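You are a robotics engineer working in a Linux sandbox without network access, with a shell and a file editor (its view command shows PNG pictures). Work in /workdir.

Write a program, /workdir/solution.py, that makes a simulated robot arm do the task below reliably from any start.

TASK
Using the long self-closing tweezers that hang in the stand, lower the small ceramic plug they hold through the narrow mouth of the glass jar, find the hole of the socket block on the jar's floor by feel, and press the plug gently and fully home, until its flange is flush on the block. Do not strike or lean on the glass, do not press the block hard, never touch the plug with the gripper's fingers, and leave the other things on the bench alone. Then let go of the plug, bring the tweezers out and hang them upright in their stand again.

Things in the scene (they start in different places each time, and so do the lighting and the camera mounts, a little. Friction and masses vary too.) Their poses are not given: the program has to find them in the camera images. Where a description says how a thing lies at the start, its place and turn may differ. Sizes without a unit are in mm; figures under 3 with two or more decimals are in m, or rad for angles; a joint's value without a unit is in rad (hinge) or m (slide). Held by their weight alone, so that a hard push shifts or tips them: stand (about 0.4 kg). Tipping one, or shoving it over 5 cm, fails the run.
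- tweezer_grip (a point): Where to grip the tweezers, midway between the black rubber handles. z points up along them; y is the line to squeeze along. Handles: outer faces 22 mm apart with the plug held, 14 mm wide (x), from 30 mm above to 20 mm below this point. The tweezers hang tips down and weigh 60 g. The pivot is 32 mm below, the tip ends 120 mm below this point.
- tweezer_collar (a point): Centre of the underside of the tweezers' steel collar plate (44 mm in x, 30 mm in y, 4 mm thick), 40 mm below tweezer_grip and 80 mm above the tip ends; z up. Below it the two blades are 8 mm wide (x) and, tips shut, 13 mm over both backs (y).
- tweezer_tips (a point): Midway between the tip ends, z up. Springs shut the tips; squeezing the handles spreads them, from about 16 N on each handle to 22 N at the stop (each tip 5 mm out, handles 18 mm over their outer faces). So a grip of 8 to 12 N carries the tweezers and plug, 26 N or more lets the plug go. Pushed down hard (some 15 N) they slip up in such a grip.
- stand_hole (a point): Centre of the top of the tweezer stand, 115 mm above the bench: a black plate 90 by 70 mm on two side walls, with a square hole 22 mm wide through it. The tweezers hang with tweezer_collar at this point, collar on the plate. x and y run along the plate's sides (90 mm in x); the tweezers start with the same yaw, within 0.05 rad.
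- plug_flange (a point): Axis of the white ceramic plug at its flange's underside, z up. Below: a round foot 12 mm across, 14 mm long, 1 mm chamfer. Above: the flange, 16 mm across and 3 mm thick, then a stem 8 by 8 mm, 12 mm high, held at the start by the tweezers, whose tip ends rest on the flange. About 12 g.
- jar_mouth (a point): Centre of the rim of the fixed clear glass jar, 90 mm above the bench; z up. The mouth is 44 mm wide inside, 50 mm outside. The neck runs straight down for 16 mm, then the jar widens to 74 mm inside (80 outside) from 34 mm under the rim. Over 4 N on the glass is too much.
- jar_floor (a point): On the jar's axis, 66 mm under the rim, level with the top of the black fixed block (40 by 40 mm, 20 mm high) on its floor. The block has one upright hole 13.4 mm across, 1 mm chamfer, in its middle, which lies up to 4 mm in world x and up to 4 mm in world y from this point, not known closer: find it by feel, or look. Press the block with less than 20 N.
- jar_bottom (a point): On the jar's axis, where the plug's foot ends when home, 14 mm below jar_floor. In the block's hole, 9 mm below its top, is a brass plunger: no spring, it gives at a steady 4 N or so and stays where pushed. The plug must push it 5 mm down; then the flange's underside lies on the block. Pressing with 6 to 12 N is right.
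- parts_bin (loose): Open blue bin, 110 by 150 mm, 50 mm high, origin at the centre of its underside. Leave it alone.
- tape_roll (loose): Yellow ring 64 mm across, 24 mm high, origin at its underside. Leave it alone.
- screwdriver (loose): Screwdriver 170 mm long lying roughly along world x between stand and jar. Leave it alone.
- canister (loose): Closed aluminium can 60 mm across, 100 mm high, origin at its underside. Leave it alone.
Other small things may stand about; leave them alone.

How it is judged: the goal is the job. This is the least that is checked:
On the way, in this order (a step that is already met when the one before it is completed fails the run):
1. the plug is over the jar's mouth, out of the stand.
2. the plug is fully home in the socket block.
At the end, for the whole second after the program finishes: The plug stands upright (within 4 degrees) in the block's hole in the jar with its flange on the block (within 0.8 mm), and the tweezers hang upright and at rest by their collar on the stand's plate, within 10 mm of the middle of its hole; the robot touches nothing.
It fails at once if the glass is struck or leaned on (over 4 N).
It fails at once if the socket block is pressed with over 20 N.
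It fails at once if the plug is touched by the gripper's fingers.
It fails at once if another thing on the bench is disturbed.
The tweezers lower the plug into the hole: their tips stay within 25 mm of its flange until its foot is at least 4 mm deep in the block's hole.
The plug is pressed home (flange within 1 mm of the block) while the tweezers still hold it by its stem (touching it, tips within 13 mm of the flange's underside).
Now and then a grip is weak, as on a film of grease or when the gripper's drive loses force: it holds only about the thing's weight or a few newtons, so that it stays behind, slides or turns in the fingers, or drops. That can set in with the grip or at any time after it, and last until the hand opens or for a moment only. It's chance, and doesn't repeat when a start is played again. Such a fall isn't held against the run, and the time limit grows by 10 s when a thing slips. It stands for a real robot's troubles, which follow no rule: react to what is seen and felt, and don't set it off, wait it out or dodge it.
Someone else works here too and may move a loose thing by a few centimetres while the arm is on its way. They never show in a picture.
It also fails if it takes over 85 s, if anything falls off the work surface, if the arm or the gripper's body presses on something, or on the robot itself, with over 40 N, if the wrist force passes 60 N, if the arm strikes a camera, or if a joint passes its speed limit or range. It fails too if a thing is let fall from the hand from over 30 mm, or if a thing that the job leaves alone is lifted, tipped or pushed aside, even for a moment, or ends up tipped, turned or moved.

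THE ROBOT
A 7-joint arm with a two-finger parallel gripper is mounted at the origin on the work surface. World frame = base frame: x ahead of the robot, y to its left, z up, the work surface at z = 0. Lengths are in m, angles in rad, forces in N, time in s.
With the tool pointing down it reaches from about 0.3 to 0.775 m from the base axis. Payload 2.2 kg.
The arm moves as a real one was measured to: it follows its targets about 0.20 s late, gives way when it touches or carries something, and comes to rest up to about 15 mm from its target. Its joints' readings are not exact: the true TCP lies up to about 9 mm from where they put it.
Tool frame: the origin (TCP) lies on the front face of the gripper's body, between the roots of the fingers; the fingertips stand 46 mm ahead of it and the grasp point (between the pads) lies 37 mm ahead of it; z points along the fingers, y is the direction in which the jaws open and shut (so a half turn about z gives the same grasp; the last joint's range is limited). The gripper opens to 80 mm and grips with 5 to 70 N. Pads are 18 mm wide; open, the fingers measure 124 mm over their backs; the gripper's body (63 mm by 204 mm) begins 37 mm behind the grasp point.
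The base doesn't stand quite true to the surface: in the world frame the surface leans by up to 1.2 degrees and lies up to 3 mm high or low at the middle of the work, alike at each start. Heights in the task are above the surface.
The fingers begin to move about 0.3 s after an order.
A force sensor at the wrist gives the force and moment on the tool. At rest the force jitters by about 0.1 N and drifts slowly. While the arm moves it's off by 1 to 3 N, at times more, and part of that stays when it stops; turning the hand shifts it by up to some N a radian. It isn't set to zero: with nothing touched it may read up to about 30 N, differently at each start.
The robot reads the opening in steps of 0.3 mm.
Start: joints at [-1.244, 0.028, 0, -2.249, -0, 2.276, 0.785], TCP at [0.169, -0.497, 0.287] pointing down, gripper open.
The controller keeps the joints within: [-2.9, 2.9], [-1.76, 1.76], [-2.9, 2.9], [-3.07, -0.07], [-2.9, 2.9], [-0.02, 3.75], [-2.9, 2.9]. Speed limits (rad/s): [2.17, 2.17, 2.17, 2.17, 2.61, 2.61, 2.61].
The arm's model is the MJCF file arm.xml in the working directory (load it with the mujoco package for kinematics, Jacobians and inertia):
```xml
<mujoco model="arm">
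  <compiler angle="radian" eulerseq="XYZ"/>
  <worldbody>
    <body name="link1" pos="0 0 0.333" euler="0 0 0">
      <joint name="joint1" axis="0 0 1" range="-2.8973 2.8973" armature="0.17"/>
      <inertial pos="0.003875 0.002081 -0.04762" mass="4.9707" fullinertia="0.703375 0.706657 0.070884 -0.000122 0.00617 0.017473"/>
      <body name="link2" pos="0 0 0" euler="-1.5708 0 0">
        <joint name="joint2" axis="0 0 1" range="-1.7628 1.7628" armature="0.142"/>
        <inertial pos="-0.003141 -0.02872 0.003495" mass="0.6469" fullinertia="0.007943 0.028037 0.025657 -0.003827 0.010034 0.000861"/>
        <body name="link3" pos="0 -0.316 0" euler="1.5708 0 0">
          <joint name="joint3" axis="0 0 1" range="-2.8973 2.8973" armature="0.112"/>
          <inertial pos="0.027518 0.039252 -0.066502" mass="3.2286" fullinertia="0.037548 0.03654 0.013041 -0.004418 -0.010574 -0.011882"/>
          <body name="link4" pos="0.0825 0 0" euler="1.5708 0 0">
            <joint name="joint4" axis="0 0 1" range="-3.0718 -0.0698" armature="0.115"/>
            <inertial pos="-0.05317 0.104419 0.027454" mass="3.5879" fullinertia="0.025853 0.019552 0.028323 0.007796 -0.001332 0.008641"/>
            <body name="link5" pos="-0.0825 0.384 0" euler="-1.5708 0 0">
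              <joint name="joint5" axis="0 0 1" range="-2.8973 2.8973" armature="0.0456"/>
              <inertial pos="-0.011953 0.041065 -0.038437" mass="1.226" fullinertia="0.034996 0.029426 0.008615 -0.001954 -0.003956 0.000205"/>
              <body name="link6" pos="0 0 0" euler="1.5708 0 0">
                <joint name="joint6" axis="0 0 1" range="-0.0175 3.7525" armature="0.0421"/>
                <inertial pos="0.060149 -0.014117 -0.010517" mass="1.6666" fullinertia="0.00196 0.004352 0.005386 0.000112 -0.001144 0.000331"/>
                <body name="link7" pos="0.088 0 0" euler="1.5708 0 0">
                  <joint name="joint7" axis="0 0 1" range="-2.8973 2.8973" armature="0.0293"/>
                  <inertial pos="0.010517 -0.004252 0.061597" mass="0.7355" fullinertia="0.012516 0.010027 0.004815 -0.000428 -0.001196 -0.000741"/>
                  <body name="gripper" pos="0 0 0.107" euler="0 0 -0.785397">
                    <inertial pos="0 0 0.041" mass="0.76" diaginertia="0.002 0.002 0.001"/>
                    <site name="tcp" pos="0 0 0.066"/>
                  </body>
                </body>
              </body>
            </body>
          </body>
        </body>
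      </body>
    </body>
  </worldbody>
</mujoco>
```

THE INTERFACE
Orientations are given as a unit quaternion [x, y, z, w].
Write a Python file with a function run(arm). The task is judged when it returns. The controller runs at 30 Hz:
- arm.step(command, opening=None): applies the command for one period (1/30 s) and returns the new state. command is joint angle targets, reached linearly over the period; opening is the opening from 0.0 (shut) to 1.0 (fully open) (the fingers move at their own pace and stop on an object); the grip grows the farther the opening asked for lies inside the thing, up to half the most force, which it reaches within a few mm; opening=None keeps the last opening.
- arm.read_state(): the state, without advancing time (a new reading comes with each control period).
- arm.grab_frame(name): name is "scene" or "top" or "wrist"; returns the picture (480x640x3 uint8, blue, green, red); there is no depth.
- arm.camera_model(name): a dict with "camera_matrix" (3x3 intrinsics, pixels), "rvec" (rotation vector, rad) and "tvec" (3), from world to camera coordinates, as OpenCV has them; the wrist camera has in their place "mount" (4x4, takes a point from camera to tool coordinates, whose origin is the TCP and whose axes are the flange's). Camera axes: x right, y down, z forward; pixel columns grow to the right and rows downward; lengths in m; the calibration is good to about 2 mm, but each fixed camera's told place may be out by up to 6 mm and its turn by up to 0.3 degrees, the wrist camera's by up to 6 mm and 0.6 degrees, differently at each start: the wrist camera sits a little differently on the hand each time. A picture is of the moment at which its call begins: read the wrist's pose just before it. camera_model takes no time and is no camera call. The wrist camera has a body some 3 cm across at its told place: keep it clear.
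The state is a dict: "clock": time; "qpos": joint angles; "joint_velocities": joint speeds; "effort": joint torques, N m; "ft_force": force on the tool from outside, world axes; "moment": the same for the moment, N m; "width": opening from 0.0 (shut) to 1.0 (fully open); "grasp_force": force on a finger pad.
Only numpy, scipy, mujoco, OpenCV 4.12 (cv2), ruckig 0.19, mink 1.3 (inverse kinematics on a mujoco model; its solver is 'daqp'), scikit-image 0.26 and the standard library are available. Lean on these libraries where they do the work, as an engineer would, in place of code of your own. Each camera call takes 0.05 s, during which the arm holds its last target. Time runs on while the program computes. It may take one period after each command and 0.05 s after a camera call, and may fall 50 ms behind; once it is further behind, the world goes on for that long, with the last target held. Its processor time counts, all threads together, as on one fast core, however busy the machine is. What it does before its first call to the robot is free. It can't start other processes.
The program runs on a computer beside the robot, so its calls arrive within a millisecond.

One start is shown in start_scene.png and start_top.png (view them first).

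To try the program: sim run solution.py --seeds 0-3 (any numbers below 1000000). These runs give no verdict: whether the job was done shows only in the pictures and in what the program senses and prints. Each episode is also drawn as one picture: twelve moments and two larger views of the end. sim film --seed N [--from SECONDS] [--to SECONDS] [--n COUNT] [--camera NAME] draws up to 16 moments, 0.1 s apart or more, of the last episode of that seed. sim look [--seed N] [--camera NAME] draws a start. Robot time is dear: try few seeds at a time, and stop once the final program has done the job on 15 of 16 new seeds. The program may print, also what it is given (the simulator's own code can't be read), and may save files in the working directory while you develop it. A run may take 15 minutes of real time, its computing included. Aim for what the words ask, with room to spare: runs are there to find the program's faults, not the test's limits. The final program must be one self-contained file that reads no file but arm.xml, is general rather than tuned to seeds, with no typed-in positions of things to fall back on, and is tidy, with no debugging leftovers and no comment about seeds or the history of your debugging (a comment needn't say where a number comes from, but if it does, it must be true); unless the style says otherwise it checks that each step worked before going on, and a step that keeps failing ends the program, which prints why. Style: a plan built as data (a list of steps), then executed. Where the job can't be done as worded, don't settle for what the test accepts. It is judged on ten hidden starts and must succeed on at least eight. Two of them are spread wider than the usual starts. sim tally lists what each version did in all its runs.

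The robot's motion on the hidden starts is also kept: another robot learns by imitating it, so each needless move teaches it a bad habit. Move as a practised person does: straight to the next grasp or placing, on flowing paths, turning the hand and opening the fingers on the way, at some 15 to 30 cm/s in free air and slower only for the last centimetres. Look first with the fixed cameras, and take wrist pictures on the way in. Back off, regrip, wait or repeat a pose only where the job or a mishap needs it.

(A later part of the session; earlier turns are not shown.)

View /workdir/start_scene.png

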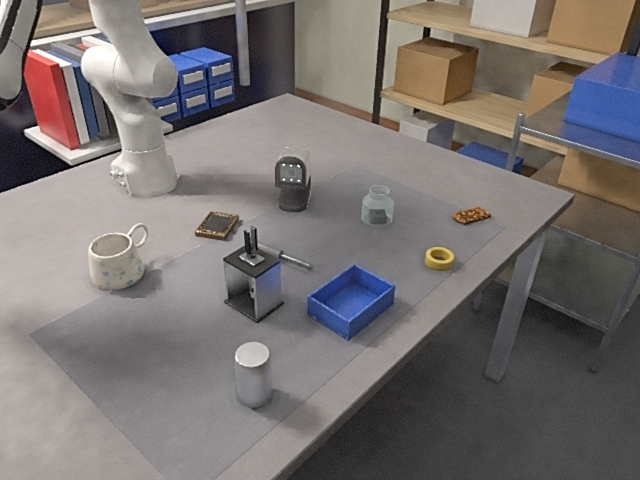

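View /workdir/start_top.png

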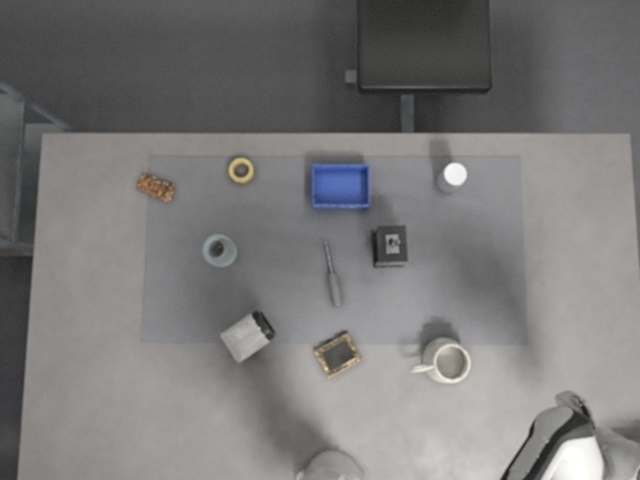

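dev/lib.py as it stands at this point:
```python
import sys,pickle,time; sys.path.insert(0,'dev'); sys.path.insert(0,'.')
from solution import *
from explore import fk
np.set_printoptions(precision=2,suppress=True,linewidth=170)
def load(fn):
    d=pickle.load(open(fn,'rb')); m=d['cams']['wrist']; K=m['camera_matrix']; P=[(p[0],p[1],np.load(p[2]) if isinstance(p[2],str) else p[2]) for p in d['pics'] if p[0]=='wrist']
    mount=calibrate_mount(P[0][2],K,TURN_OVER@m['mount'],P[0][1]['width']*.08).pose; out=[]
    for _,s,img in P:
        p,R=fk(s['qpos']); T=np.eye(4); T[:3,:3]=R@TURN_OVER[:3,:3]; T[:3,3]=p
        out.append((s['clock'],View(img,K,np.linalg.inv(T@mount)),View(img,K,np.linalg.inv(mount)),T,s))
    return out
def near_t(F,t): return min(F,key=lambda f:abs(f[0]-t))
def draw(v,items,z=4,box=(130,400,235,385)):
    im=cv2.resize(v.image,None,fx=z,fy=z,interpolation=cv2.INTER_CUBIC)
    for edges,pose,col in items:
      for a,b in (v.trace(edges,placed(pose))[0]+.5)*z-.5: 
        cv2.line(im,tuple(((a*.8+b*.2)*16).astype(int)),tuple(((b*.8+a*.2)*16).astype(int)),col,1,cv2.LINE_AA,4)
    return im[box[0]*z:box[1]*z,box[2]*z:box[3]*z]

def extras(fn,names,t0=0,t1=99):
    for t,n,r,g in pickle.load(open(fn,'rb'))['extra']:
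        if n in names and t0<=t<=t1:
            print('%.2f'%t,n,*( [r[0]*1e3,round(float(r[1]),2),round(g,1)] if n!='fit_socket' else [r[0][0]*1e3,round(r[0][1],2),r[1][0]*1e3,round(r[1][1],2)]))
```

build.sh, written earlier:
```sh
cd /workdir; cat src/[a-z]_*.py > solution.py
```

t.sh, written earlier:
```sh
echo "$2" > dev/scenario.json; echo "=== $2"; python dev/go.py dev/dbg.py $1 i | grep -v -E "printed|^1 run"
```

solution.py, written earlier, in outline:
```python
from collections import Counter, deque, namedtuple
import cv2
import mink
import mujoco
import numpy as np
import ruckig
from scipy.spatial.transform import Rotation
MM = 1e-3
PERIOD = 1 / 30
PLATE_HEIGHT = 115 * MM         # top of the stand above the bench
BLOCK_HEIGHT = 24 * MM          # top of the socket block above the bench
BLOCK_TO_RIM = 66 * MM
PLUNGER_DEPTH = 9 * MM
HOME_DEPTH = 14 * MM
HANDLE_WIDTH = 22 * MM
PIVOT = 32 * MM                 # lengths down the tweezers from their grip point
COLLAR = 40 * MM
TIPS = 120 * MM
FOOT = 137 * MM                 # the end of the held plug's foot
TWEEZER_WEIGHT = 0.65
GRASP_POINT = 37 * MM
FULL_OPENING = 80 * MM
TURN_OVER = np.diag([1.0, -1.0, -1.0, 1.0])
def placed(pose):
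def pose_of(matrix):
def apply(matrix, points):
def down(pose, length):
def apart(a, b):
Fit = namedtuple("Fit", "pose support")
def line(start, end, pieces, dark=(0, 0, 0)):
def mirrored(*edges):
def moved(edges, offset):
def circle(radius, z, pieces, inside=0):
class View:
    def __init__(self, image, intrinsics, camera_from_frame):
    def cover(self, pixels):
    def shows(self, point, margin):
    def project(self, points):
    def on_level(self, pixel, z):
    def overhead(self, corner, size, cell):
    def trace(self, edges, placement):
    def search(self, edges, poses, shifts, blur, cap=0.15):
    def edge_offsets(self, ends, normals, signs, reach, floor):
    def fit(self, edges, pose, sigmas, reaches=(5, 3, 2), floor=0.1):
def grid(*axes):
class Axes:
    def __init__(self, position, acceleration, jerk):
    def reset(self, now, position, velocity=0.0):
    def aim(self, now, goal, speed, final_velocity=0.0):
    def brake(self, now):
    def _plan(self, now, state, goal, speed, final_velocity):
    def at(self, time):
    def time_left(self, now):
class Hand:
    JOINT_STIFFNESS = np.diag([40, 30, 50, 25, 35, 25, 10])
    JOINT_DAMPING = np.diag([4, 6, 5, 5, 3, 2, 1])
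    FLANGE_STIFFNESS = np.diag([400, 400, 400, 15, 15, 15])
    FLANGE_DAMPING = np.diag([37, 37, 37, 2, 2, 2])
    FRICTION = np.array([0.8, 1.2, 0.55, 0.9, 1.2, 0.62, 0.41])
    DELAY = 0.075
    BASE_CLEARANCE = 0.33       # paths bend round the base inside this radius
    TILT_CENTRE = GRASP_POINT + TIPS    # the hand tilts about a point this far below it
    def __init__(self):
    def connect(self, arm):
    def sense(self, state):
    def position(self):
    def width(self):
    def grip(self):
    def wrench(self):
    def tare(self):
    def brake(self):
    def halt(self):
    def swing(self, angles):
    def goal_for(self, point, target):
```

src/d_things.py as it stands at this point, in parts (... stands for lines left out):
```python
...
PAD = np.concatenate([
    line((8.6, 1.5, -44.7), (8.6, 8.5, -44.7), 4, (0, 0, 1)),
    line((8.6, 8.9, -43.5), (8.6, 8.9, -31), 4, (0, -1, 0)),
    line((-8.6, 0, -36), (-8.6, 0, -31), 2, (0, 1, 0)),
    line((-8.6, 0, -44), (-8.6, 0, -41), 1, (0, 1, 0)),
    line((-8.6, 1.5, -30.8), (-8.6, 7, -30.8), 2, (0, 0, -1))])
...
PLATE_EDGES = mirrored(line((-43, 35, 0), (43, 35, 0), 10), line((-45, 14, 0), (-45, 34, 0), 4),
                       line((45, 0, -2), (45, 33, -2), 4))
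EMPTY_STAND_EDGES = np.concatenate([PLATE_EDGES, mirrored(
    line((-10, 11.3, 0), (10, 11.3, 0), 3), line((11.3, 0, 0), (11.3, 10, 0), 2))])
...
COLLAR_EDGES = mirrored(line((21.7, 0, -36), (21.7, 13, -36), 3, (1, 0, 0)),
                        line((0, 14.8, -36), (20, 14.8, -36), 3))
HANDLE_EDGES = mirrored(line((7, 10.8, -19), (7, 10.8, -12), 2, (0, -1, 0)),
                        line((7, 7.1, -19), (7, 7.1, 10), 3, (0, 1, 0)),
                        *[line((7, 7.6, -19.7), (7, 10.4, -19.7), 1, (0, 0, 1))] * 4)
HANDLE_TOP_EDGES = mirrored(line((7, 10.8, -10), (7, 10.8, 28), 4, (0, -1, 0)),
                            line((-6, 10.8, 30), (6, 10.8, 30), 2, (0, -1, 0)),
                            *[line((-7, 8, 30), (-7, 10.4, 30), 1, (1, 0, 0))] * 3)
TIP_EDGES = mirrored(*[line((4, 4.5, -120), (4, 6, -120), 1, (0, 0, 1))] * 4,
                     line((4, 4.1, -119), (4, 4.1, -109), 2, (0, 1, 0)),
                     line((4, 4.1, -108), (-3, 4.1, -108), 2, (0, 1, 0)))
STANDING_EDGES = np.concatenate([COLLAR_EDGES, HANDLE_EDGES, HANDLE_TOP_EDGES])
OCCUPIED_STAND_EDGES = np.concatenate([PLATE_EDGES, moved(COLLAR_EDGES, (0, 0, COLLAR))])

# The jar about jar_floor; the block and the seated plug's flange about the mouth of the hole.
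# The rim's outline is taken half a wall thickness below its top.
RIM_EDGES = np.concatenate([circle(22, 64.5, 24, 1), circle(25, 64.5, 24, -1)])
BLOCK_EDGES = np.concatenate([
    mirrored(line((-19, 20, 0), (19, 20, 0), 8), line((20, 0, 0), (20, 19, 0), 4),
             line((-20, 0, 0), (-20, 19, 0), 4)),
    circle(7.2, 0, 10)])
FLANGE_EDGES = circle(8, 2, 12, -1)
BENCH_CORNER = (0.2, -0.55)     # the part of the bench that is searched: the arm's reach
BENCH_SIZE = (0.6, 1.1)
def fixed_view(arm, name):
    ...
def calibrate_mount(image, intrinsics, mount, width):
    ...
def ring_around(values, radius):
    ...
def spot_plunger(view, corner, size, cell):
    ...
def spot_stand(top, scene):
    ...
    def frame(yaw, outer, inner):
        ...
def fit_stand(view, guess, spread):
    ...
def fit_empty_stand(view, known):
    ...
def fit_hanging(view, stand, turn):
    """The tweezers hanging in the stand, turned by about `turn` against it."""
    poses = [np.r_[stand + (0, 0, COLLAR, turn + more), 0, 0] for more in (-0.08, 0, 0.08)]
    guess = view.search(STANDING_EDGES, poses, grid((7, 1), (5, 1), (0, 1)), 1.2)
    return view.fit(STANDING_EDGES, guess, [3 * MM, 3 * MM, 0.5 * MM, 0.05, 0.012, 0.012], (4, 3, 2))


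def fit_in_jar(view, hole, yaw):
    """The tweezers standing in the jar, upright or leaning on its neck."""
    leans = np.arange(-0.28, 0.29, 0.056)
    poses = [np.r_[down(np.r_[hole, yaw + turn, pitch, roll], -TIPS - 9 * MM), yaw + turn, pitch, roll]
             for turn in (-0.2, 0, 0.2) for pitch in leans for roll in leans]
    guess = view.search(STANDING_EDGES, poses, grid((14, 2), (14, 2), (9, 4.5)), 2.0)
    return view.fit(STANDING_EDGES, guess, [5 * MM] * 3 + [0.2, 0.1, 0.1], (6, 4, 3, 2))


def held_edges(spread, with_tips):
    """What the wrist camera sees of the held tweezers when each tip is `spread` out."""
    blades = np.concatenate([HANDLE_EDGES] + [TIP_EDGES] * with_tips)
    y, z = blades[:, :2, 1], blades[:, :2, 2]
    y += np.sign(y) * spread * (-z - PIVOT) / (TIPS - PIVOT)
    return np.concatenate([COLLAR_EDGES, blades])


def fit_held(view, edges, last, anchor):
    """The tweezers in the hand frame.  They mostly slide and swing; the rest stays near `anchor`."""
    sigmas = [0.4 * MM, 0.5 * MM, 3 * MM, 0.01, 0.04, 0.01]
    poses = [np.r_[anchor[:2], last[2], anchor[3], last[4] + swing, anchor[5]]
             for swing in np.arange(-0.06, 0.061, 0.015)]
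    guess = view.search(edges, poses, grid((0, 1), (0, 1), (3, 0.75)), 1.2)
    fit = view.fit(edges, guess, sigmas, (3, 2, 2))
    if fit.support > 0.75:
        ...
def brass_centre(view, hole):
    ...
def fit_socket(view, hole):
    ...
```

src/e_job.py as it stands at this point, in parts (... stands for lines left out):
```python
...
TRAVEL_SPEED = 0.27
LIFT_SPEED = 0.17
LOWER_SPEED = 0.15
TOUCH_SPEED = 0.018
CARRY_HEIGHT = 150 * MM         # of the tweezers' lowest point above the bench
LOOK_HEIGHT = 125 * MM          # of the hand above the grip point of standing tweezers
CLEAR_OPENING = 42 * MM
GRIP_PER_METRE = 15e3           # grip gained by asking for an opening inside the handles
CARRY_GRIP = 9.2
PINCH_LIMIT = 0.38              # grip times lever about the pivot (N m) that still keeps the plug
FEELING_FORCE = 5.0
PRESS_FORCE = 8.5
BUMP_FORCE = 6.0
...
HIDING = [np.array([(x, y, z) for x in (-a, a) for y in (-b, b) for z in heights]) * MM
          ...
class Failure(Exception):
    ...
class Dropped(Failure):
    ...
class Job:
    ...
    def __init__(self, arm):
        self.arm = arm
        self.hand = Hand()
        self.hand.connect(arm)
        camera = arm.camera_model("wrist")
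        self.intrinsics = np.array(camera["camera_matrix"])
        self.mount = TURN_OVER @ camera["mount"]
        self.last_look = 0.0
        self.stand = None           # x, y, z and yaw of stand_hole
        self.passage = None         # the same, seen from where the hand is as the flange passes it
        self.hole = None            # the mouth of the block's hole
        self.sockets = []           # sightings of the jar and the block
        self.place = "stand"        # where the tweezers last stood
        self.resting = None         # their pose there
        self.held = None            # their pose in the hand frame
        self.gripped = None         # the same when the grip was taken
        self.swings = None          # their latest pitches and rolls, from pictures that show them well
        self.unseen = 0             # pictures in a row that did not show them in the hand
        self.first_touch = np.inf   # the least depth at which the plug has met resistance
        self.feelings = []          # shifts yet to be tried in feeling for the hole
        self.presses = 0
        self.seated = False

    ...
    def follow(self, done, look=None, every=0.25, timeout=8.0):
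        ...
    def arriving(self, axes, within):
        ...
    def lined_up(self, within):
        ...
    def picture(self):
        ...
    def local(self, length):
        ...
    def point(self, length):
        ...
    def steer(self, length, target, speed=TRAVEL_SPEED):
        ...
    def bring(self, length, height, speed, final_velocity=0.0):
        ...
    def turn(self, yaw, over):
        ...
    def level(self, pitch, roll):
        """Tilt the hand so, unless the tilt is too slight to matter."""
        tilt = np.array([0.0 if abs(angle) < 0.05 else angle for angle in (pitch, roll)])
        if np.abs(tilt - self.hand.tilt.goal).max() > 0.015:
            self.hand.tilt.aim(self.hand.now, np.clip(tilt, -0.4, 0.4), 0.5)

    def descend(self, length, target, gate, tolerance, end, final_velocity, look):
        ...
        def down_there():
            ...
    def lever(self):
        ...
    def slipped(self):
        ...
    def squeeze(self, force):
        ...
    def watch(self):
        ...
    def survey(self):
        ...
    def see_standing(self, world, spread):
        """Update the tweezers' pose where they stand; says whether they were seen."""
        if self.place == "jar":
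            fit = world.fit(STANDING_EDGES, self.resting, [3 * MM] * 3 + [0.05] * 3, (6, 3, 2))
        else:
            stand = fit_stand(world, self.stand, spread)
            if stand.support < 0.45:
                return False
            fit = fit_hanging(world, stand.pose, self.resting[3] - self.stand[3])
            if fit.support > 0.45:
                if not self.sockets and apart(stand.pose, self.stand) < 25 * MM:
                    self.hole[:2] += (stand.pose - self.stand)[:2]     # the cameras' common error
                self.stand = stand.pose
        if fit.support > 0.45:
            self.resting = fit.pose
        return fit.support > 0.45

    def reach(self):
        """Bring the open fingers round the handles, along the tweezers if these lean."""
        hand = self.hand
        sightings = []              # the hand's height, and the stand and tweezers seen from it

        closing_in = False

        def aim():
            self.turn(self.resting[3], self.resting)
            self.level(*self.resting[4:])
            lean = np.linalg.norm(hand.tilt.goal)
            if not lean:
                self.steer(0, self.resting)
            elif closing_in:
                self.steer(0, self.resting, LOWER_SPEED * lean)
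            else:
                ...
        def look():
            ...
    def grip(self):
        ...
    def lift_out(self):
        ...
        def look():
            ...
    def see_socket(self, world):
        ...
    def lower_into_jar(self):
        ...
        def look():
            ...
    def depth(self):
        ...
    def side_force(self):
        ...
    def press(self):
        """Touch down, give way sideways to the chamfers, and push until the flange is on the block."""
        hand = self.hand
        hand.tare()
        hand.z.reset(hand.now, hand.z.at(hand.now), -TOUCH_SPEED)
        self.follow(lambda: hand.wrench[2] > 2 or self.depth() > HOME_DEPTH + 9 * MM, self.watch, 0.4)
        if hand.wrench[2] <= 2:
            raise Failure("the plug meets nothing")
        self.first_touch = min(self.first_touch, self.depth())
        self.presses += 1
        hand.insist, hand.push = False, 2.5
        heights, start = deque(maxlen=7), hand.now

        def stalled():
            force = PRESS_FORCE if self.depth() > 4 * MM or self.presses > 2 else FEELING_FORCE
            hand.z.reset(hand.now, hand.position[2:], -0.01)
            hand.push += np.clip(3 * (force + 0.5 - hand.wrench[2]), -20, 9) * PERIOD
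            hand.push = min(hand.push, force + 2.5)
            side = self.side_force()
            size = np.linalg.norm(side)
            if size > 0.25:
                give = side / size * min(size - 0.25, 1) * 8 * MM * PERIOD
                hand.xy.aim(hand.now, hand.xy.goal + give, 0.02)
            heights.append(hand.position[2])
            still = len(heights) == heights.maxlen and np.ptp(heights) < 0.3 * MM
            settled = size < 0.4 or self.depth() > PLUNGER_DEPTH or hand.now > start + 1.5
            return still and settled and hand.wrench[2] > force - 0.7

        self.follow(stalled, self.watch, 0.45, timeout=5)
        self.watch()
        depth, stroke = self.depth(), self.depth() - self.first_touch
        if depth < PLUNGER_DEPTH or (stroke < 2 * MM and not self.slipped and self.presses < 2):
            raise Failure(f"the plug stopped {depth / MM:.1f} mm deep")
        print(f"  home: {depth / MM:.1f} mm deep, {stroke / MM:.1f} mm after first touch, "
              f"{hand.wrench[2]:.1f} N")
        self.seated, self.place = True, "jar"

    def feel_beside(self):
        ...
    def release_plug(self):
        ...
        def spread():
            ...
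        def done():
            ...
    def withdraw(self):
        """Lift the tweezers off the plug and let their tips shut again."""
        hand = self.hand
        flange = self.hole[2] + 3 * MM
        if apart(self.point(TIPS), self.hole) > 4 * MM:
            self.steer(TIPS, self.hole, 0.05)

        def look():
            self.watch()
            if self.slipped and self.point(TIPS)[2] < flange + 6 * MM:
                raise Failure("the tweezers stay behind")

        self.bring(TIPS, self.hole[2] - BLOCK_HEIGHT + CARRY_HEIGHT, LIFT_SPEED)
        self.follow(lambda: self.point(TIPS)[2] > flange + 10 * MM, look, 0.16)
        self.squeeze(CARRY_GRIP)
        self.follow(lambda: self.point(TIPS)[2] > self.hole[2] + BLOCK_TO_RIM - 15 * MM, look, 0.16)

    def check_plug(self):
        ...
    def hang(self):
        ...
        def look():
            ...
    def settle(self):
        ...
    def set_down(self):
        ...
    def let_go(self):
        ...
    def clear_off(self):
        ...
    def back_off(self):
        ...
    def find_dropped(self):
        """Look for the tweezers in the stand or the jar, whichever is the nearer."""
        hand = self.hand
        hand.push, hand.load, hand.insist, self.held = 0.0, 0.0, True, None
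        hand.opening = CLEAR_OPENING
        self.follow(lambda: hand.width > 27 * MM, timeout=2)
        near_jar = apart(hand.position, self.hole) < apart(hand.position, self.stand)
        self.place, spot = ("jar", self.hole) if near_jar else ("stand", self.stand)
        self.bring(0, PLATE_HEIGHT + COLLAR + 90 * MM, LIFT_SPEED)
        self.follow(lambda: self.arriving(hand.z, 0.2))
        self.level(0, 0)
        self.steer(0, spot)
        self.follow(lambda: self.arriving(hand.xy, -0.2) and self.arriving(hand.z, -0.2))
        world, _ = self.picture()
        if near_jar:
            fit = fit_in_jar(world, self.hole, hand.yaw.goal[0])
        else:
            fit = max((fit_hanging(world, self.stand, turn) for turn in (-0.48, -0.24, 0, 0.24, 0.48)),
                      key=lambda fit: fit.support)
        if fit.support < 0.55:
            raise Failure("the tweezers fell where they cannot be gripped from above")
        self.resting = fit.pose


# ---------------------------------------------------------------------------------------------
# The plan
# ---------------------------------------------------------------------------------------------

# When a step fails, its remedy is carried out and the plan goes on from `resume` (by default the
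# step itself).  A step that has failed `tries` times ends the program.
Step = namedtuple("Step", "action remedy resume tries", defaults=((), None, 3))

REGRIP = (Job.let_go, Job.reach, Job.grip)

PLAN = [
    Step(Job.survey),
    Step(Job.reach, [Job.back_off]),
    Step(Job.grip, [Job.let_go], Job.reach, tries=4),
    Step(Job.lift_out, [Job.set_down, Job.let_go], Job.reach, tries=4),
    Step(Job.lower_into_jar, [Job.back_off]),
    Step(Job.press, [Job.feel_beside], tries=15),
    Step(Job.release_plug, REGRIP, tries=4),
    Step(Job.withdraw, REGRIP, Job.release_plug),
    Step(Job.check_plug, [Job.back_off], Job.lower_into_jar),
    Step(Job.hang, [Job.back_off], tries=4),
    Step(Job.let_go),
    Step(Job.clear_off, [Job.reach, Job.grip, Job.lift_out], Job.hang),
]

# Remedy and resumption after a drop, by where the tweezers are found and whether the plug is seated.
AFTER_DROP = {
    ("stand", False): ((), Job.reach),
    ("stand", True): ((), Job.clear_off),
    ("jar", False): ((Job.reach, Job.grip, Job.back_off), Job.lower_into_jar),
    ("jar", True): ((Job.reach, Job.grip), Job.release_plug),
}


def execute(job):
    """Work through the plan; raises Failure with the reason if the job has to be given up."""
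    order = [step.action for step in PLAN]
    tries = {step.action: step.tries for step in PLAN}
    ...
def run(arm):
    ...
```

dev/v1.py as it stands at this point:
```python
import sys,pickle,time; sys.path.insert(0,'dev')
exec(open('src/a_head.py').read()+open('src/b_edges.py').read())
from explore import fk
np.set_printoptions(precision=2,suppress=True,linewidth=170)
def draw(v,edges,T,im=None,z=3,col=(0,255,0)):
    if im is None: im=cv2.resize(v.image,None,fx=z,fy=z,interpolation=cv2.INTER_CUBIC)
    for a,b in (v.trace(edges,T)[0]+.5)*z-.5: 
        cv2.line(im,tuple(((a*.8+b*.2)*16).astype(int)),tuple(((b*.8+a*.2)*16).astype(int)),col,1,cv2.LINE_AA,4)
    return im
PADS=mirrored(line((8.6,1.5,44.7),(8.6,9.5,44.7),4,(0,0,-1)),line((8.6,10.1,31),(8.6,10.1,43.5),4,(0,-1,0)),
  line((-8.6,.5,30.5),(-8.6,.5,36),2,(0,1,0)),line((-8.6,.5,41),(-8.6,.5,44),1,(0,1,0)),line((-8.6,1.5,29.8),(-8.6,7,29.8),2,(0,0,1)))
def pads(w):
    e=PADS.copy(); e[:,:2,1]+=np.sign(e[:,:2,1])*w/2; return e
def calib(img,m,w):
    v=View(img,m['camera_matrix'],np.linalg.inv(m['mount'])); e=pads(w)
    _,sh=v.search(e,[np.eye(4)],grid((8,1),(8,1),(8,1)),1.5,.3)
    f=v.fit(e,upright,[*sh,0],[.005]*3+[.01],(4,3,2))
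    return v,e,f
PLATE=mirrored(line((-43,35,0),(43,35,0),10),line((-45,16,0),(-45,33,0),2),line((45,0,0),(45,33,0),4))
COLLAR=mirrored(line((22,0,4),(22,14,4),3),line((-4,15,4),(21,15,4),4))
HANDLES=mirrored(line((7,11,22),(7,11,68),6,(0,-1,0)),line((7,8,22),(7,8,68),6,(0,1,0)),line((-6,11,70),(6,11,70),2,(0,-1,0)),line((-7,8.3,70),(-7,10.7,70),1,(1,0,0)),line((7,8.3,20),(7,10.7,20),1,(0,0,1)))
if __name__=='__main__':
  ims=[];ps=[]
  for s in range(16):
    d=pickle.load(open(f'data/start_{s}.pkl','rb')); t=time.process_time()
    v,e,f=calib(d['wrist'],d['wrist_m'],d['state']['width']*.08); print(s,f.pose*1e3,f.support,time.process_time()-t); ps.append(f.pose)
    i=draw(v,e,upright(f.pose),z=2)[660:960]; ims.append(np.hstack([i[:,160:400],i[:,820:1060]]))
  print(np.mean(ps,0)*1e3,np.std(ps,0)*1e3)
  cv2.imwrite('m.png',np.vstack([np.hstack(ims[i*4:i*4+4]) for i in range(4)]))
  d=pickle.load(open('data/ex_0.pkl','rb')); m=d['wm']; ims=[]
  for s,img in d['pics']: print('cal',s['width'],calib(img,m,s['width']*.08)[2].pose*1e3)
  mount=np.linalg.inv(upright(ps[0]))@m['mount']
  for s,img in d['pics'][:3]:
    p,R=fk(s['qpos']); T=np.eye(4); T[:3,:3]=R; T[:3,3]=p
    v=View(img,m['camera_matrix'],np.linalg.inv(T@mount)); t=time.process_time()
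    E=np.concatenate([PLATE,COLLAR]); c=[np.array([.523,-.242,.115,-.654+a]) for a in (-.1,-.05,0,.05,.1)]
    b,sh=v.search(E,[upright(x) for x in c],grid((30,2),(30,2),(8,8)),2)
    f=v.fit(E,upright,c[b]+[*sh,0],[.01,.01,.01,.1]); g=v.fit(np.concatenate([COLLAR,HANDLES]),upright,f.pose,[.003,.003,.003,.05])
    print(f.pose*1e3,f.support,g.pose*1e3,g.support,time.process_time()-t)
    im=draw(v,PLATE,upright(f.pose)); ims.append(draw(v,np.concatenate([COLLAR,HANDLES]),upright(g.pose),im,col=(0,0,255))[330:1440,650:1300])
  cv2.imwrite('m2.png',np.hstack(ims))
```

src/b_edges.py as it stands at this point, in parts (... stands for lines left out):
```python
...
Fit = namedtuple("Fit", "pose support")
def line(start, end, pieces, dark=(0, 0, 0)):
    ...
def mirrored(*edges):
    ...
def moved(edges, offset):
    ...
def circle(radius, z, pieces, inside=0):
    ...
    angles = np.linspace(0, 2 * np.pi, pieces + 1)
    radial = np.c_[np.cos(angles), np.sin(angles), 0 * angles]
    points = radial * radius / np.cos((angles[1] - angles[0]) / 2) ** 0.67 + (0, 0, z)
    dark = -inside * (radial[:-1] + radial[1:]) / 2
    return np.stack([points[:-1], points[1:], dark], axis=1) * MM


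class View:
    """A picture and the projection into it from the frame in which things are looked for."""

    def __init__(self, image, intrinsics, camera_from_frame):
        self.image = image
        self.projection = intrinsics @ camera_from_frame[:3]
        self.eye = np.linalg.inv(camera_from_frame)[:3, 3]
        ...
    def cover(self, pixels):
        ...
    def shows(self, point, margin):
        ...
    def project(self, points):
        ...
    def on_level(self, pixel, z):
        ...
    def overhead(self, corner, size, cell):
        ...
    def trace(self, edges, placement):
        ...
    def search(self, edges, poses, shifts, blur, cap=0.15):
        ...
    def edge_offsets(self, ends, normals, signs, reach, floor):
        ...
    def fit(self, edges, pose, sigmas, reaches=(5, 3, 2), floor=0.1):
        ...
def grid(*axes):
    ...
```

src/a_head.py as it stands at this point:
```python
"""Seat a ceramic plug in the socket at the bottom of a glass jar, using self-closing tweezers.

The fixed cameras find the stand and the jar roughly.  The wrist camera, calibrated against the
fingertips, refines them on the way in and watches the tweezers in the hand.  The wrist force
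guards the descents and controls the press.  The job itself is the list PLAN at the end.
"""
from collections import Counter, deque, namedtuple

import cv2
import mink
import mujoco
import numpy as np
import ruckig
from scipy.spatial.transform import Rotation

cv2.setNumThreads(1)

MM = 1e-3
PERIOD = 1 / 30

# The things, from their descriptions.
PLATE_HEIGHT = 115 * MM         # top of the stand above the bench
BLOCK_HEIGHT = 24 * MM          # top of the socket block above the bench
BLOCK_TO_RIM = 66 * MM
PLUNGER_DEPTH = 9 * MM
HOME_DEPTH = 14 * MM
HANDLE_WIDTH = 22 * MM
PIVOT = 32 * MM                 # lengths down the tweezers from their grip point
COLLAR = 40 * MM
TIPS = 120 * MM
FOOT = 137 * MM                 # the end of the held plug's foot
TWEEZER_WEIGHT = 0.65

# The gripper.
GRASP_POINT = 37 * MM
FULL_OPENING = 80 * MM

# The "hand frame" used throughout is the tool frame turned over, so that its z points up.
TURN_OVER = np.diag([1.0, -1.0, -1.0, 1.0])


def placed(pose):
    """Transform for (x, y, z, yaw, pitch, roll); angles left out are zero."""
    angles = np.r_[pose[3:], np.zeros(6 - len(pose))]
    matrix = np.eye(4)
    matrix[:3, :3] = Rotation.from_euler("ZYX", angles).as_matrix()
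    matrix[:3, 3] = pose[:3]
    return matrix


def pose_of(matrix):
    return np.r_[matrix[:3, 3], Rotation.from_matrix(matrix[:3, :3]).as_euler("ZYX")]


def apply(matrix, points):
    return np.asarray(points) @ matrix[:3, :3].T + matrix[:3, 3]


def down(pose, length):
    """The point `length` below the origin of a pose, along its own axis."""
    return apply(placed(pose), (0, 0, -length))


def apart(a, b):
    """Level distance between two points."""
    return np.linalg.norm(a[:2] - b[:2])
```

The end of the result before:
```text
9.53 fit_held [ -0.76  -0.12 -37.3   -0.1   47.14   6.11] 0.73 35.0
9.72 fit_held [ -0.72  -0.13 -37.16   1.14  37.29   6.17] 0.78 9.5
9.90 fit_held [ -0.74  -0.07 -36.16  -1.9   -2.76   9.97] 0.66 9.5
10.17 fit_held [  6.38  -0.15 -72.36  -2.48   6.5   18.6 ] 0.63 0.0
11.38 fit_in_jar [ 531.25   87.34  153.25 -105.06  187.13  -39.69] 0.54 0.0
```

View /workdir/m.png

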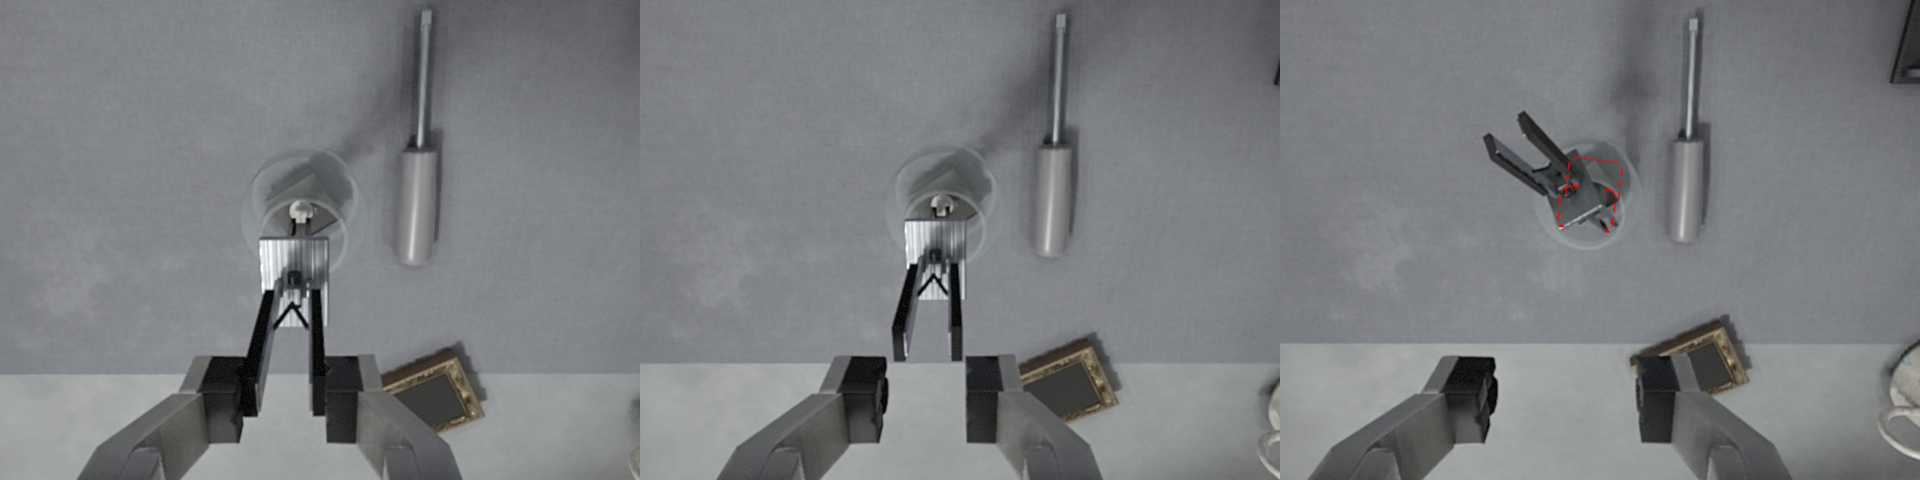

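```bash
cd /workdir; cp data/i_10.pkl data/lean2.pkl; python - <<'E'
def rep(a,b):
    global s
    assert a in s,a
    s=s.replace(a,b)
s=open('src/d_things.py').read()
a=s.index("def fit_in_jar"); b=s.index("def held_edges")
s=s[:a]+'''def fit_in_jar(view, hole, yaw):
    """The tweezers standing in the jar, upright or leaning on its neck."""
    def posed(turn, pitch, roll):
        axis = placed([0, 0, 0, yaw + turn, pitch, roll])[:3, 2]
        aside = axis[:2] * min(60 * MM, 15 * MM / (np.linalg.norm(axis[:2]) + 1e-9))
        in_mouth = hole + np.r_[aside, BLOCK_TO_RIM]
        return np.r_[in_mouth + axis * 54 * MM, yaw + turn, pitch, roll]

    leans, fits = np.arange(-0.6, 0.61, 0.1), []
    nearby = [np.r_[0, 0, 0, angles] for angles in grid(*[(60, 60)] * 3)]
    for turn in np.arange(-1.2, 1.21, 0.2):
        poses = [posed(turn, pitch, roll) for pitch in leans for roll in leans
                 if np.hypot(pitch, roll) < 0.65]
        guess = view.search(STANDING_EDGES, poses, grid((9, 3), (9, 3), (12, 6)), 2.5)
        guess = view.search(STANDING_EDGES, guess + nearby, grid((4, 1), (4, 1), (6, 3)), 1.5)
        fits.append(view.fit(STANDING_EDGES, guess, [5 * MM] * 3 + [0.1] * 3, (4, 3, 2, 2), 0.2))
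    return max(fits, key=lambda fit: fit.support)


'''+s[b:]
open('src/d_things.py','w').write(s)
s=open('src/e_job.py').read()
rep("np.clip(tilt, -0.4, 0.4)","np.clip(tilt, -0.6, 0.6)")
rep('if self.place == "jar":','if self.place != "stand":')
rep('self.seated, self.place = True, "jar"','self.seated, self.place = True, "plug"')
rep("# where the tweezers last stood","# where the tweezers last stood: \"stand\", \"plug\" or \"jar\"")
rep('''        self.place, spot = ("jar", self.hole) if near_jar else ("stand", self.stand)
''','')
rep("self.steer(0, spot)","self.steer(0, self.hole if near_jar else self.stand)")
rep('''        self.resting = fit.pose


# ---''','''        self.resting = fit.pose
        upright = np.linalg.norm(fit.pose[4:]) < 0.08 and apart(down(fit.pose, TIPS), self.hole) < 5 * MM
        self.place = "stand" if not near_jar else "plug" if upright else "jar"

    def draw_out(self):
        """Draw leaning tweezers straight out through the middle of the jar's mouth."""
        hand = self.hand
        lowest = TIPS if self.seated else FOOT
        way = self.hole + (0, 0, BLOCK_TO_RIM) - self.point(lowest)
        beyond = self.point(lowest) + 1.15 * way
        self.steer(lowest, beyond, 0.08 * np.linalg.norm(way[:2]) / way[2] + 1e-3)
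        self.bring(lowest, beyond[2], 0.08)
        self.follow(lambda: self.arriving(hand.z, 0.3))
        self.bring(lowest, self.hole[2] - BLOCK_HEIGHT + CARRY_HEIGHT, LIFT_SPEED)
        self.follow(lambda: self.arriving(hand.z, 0.2))
        self.watch()


# ---''')
rep('''    ("jar", False): ((Job.reach, Job.grip, Job.back_off), Job.lower_into_jar),
    ("jar", True): ((Job.reach, Job.grip), Job.release_plug),
''','''    ("plug", False): ((Job.reach, Job.grip), Job.press),
    ("plug", True): ((Job.reach, Job.grip), Job.release_plug),
    ("jar", False): ((Job.reach, Job.grip, Job.draw_out), Job.lower_into_jar),
    ("jar", True): ((Job.reach, Job.grip, Job.draw_out), Job.hang),
''')
rep('''        if apart(self.point(TIPS), self.hole) > 4 * MM:
            self.steer(TIPS, self.hole, 0.05)
''','')
open('src/e_job.py','w').write(s)
E
sh dev/build.sh; python - <<'E'
import sys; sys.path.insert(0,'dev')
from lib import *
f=load('data/lean2.pkl')[-1]; t=time.process_time(); g=fit_in_jar(f[1],np.array([502.4,92.2,24.5])/1e3,.018); print(g.pose*1e3,g.support,time.process_time()-t)
cv2.imwrite('m.png',draw(f[1],[(STANDING_EDGES,g.pose,(0,0,255))],4,(80,280,170,400)))
E
```

View /workdir/m.png

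```text
[542.95 111.84 126.28 396.83 491.6  -15.78] 0.58183247866821 0.7360764990000002
```

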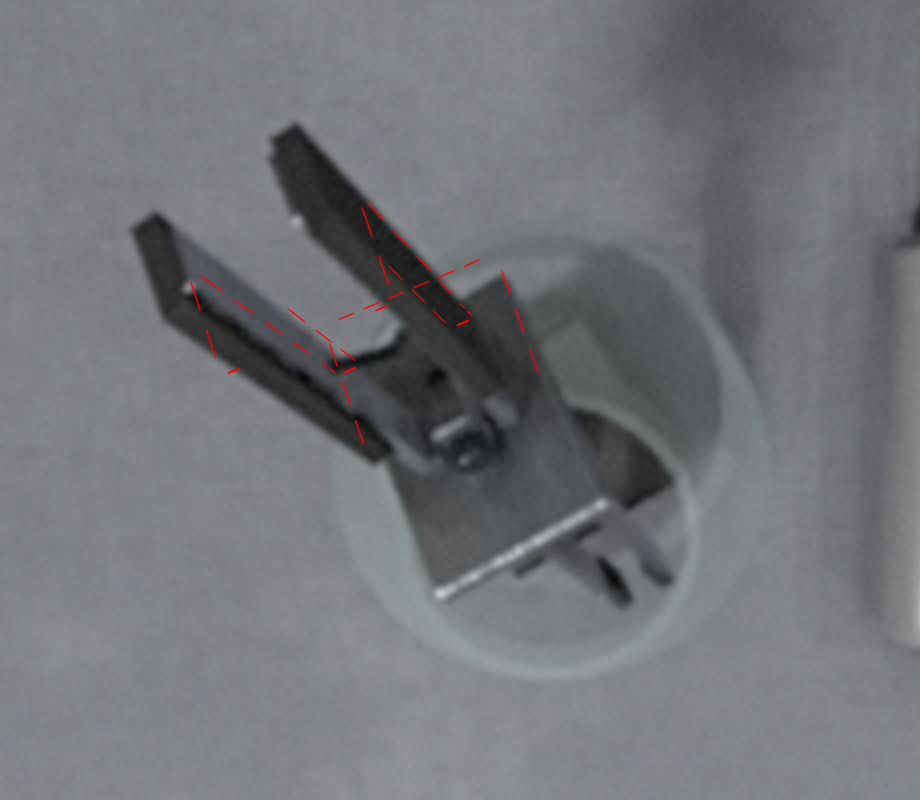

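```bash
cd /workdir; python - <<'E'
def rep(a,b):
    global s
    assert a in s,a
    s=s.replace(a,b)
s=open('src/b_edges.py').read()
rep('''class View:''','''def box(low, high, dark):
    """The twelve edges of a box, which is darker than what lies behind it if `dark`."""
    corners = np.array(list(product(*zip(low, high))), float)
    middle = corners.mean(axis=0)
    return np.concatenate([
        line(a, b, 1 + int(np.linalg.norm(b - a) // 10), dark * np.sign(middle - a) * (a == b))
        for a, b in combinations(corners, 2) if np.sum(a != b) == 1])


class View:''')
open('src/b_edges.py','w').write(s)
s=open('src/a_head.py').read()
rep("namedtuple\n","namedtuple\nfrom itertools import combinations, product\n")
open('src/a_head.py','w').write(s)
s=open('src/d_things.py').read()
rep("OCCUPIED_STAND_EDGES = ","""ANY_SIDE_EDGES = np.concatenate([mirrored(box((-7, 7.1, -20), (7, 10.8, 30), True)),
                                 box((-22, -15, -40), (22, 15, -36), False)])
OCCUPIED_STAND_EDGES = """)
a=s.index("def fit_in_jar"); b=s.index("def held_edges")
s=s[:a]+s[a:b].replace("STANDING_EDGES","ANY_SIDE_EDGES")+s[b:]
open('src/d_things.py','w').write(s)
E
sh dev/build.sh; python - <<'E'
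import sys; sys.path.insert(0,'dev')
from lib import *
import solution as S
f=load('data/lean2.pkl')[-1]; t=time.process_time(); H=np.array([502.4,92.2,24.5])/1e3
fit=View.fit
def ff(*a):
    r=fit(*a); print(r.pose*1e3,round(r.support,2)); return r
View.fit=ff
g=fit_in_jar(f[1],H,.018); print(g.pose*1e3,g.support,time.process_time()-t); View.fit=fit
print('empty',[fit_in_jar(near_t(load('data/lean2.pkl'),6.3)[1],H,.018).support])
cv2.imwrite('m.png',draw(f[1],[(ANY_SIDE_EDGES,g.pose,(0,0,255))],4,(80,280,170,400)))
E
```

View /workdir/m.png

```text
[  546.59   105.75   149.26 -1159.47    21.94  -512.26] 0.27
[  531.07   101.98   148.15 -1075.89   196.63  -246.28] 0.35
[ 528.92   88.51  132.39 -877.28  225.15 -203.34] 0.38
[ 537.24   88.62  155.51 -616.91  196.46 -215.47] 0.34
[ 520.82   87.64  126.93 -409.54  315.75 -142.6 ] 0.34
[537.29 103.96 133.02 -97.09 232.73 -29.93] 0.33
[541.15 110.29 132.33  21.03 384.84 -88.24] 0.31
[543.14 104.25 139.7  228.58 340.26 -90.92] 0.28
[541.49 110.73 122.49 502.84 479.95  34.09] 0.4
[547.89 112.89 135.62 639.87 577.91  81.85] 0.42
[548.19 109.6  144.91 874.28 565.17 203.85] 0.55
[548.37 109.79 144.85 876.83 524.11 207.15] 0.55
[ 543.1   111.07  128.79 1132.13  349.65  303.61] 0.31
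[548.19 109.6  144.91 874.28 565.17 203.85] 0.5489545021431863 1.179865702
empty [np.float64(0.42724508600887184)]
```

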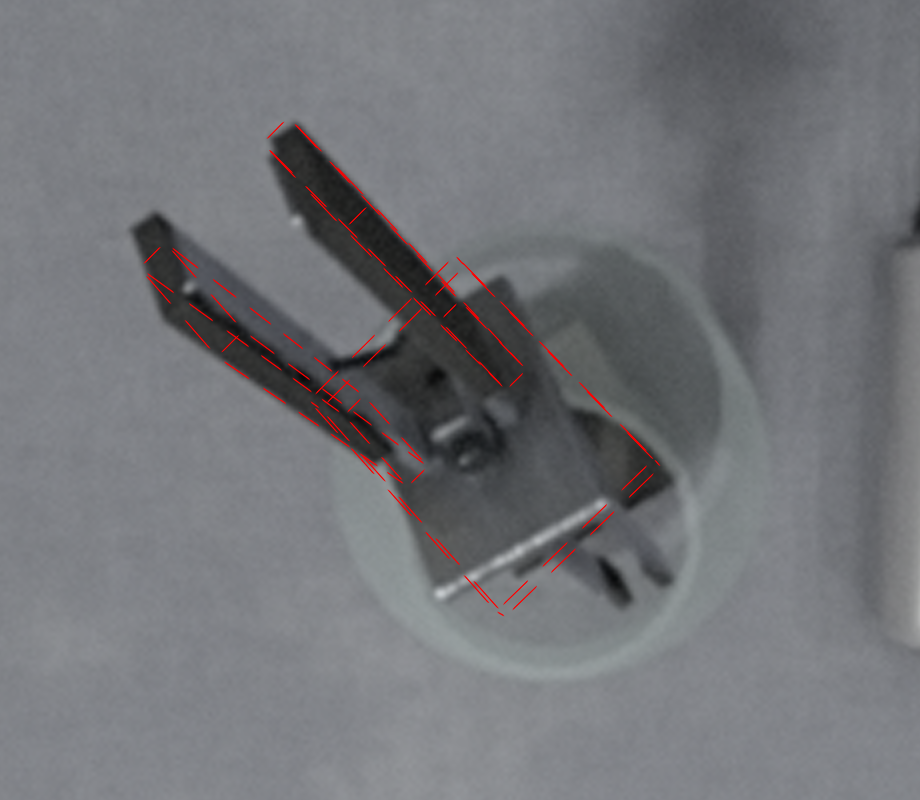

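```bash
cd /workdir; python - <<'E'
import sys; sys.path.insert(0,'dev')
from lib import *
from scipy.optimize import least_squares
v=load('data/lean2.pkl')[-1][1]; H=np.array([502.4,92.2,24.5])/1e3
P=np.array([(7,11,30),(7,-11,30),(-7,11,30),(-22,15,-36),(-22,-15,-36),(22,-15,-36),(-7,11,-20)])/1e3
U=np.array([(132,230),(295,123),(165,320),(440,595),(605,502),(503,277),(377,463)])/4+(170,80)
o=least_squares(lambda p:(v.project(apply(placed(p),P))-U).ravel(),[.548,.11,.14,.5,.55,0]); print(o.x*1e3,o.fun,(down(o.x,.054)-H)*1e3,(down(o.x,.12)-H)*1e3)
g=v.fit(ANY_SIDE_EDGES,o.x,[.005]*3+[.1]*3,(4,3,2,2),.2); print(g.pose*1e3,g.support)
E
```

```text
[545.   114.56 123.32 525.59 715.82 -35.6 ] [ 1.1  -0.85 -1.57  1.06  0.7  -0.58 -0.92  0.68  0.84 -0.29  0.08 -1.12 -0.29  1.11] [12.93  2.93 58.1 ] [-23.33 -20.82   8.34]
[546.05 114.07 126.19 573.72 697.46  12.6 ] 0.46544822353446086
```

```bash
cd /workdir; python - <<'E'
def rep(a,b):
    global s
    assert a in s,a
    s=s.replace(a,b)
s=open('src/b_edges.py').read(); a=s.index('def box('); b=s.index('class View:'); s=s[:a]+s[b:]; open('src/b_edges.py','w').write(s)
s=open('src/a_head.py').read(); rep("from itertools import combinations, product\n",""); open('src/a_head.py','w').write(s)
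s=open('src/d_things.py').read()
a=s.index("ANY_SIDE_EDGES = "); b=s.index("OCCUPIED_STAND_EDGES = "); s=s[:a]+s[b:]
a=s.index("def fit_in_jar"); b=s.index("def held_edges")
s=s[:a]+'''def fit_in_jar(view, hole, yaw):
    """The tweezers standing on the plug or the block, upright or leaning on the jar's neck."""
    leans = np.arange(-0.36, 0.37, 0.06)
    angles = [(yaw + turn, pitch, roll)
              for turn in np.arange(-0.4, 0.41, 0.2) for pitch in leans for roll in leans]
    poses = [np.r_[down(np.r_[hole, turned], -TIPS - 9 * MM), turned] for turned in angles]
    guess = view.search(STANDING_EDGES, poses, grid((14, 2), (14, 2), (9, 4.5)), 2.0)
    return view.fit(STANDING_EDGES, guess, [5 * MM] * 3 + [0.2, 0.1, 0.1], (6, 4, 3, 2))


'''+s[b:]
open('src/d_things.py','w').write(s)
s=open('src/e_job.py').read()
rep("np.clip(tilt, -0.6, 0.6)","np.clip(tilt, -0.45, 0.45)")
rep('''        if fit.support < 0.55:
            raise Failure("the tweezers fell where they cannot be gripped from above")''','''        if fit.support < 0.62:
            raise Failure("the tweezers have fallen, and stand neither in the stand nor in the jar")''')
open('src/e_job.py','w').write(s)
E
sh dev/build.sh; python - <<'E'
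import sys; sys.path.insert(0,'dev')
from lib import *
print(fit_in_jar(load('data/lean2.pkl')[-1][1],np.array([502.4,92.2,24.5])/1e3,.018))
E
sh dev/t.sh 10 '{"when":"j.seated and h.grip>30","mm":23.5,"fake":1}'; sh dev/t.sh 6 '{"when":"not j.sockets and j.held is not None and j.point(S.COLLAR)[2]>j.stand[2]+.003","mm":23}'
```

```text
Fit(pose=array([ 0.53,  0.09,  0.15, -0.1 ,  0.19, -0.04]), support=np.float64(0.5824255395230248))
=== {"when":"j.seated and h.grip>30","mm":23.5,"fake":1}
seed 10: ran (13.4 s, 0.78 s of it while the program computed)
  peaks (forces smoothed over 0.04 s; joint_speed as a share of its limit): {'wrist_N': 8.97, 'joint_speed': 0.34}
      0.0 s  survey
      0.2 s  reach
      3.1 s  grip
          held [ -0.7   0.  -36.9   0.    0.    2.5] off [ 0.   0.3 40.  12.6] stand [ 635.8 -192.1  111.8    5.2]
      3.8 s  lift_out
          held [ -0.8  -0.2 -36.2   0.5   0.    2.5] 9.2
      4.9 s  lower_into_jar
          held [ -1.   -0.1 -36.3  -0.4  -6.4   5.7] hole [502.4  92.2  24.5] 6 [0.2 0.6 0.9]
      7.5 s  press
      home: 13.8 mm deep, 5.9 mm after first touch, 9.5 N
          foot-hole (hand) [  0.9  -0.  -13.8] touch 7.9 side [-0.6  0.1]
      9.1 s  release_plug
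      9.4 s  withdraw
          >>> weak at 9.53
     10.0 s  check_plug
          plug (np.float64(0.8226075846154609), np.float32(2.2058532))
      failed: the tweezers have left the hand
    Stopped: the tweezers have fallen, and stand neither in the stand nor in the jar.
          held support min/median 0.63 0.87
seed 10 drawn, picture: /workdir/pics/film_40_10.png
=== {"when":"not j.sockets and j.held is not None and j.point(S.COLLAR)[2]>j.stand[2]+.003","mm":23}
seed 6: ran (19.45 s, 0.07 s of it while the program computed)
  peaks (forces smoothed over 0.04 s; joint_speed as a share of its limit): {'wrist_N': 9.28, 'joint_speed': 0.26}
      0.0 s  survey
      0.2 s  reach
      2.6 s  grip
          held [ -0.8   0.  -37.    0.    2.4   4.4] off [ -1.7  -0.8  39.9 -33. ] stand [ 500.8 -164.5  112.3 -343.7]
      3.3 s  lift_out
          >>> weak at 3.57
          held [ -0.9  -0.  -38.    1.1   2.4   4.4] 0.0
      failed: the tweezers slip
      4.0 s  set_down
      failed: the tweezers have left the hand
      5.7 s  reach
      6.4 s  grip
          held [ -0.2   0.  -36.9   0.    3.2   7.6] off [  0.1  -1.5  39.9 -23. ] stand [ 500.8 -164.5  112.4 -344.8]
      7.0 s  lift_out
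          held [ -0.5  -0.  -36.4  -0.2   3.2   7.6] 9.2
      8.2 s  lower_into_jar
          held [ -0.5  -0.2 -36.4  -1.   -3.2   8.7] hole [497.4 176.5  27.2] 6 [0.2 0.3 0.5]
     11.0 s  press
      home: 14.1 mm deep, 6.3 mm after first touch, 10.0 N
          foot-hole (hand) [  0.1   0.8 -14.1] touch 7.8 side [-0.8 -0.6]
     12.7 s  release_plug
     13.1 s  withdraw
     13.6 s  check_plug
          plug (np.float64(0.829836960213323), np.float32(4.7410564))
     13.8 s  hang
          collar-stand [ 0.9 -0.4  0.5] [ -0.3  -0.1 -36.2  -1.1  -1.1  10. ]
     17.0 s  let_go
     17.4 s  clear_off
      hanging 1.5 mm from the middle, leaning 0.3 degrees
    Done: the plug is home and the tweezers hang in their stand.
          held support min/median 0.47 0.89
seed 6 drawn, picture: /workdir/pics/film_41_6.png
```

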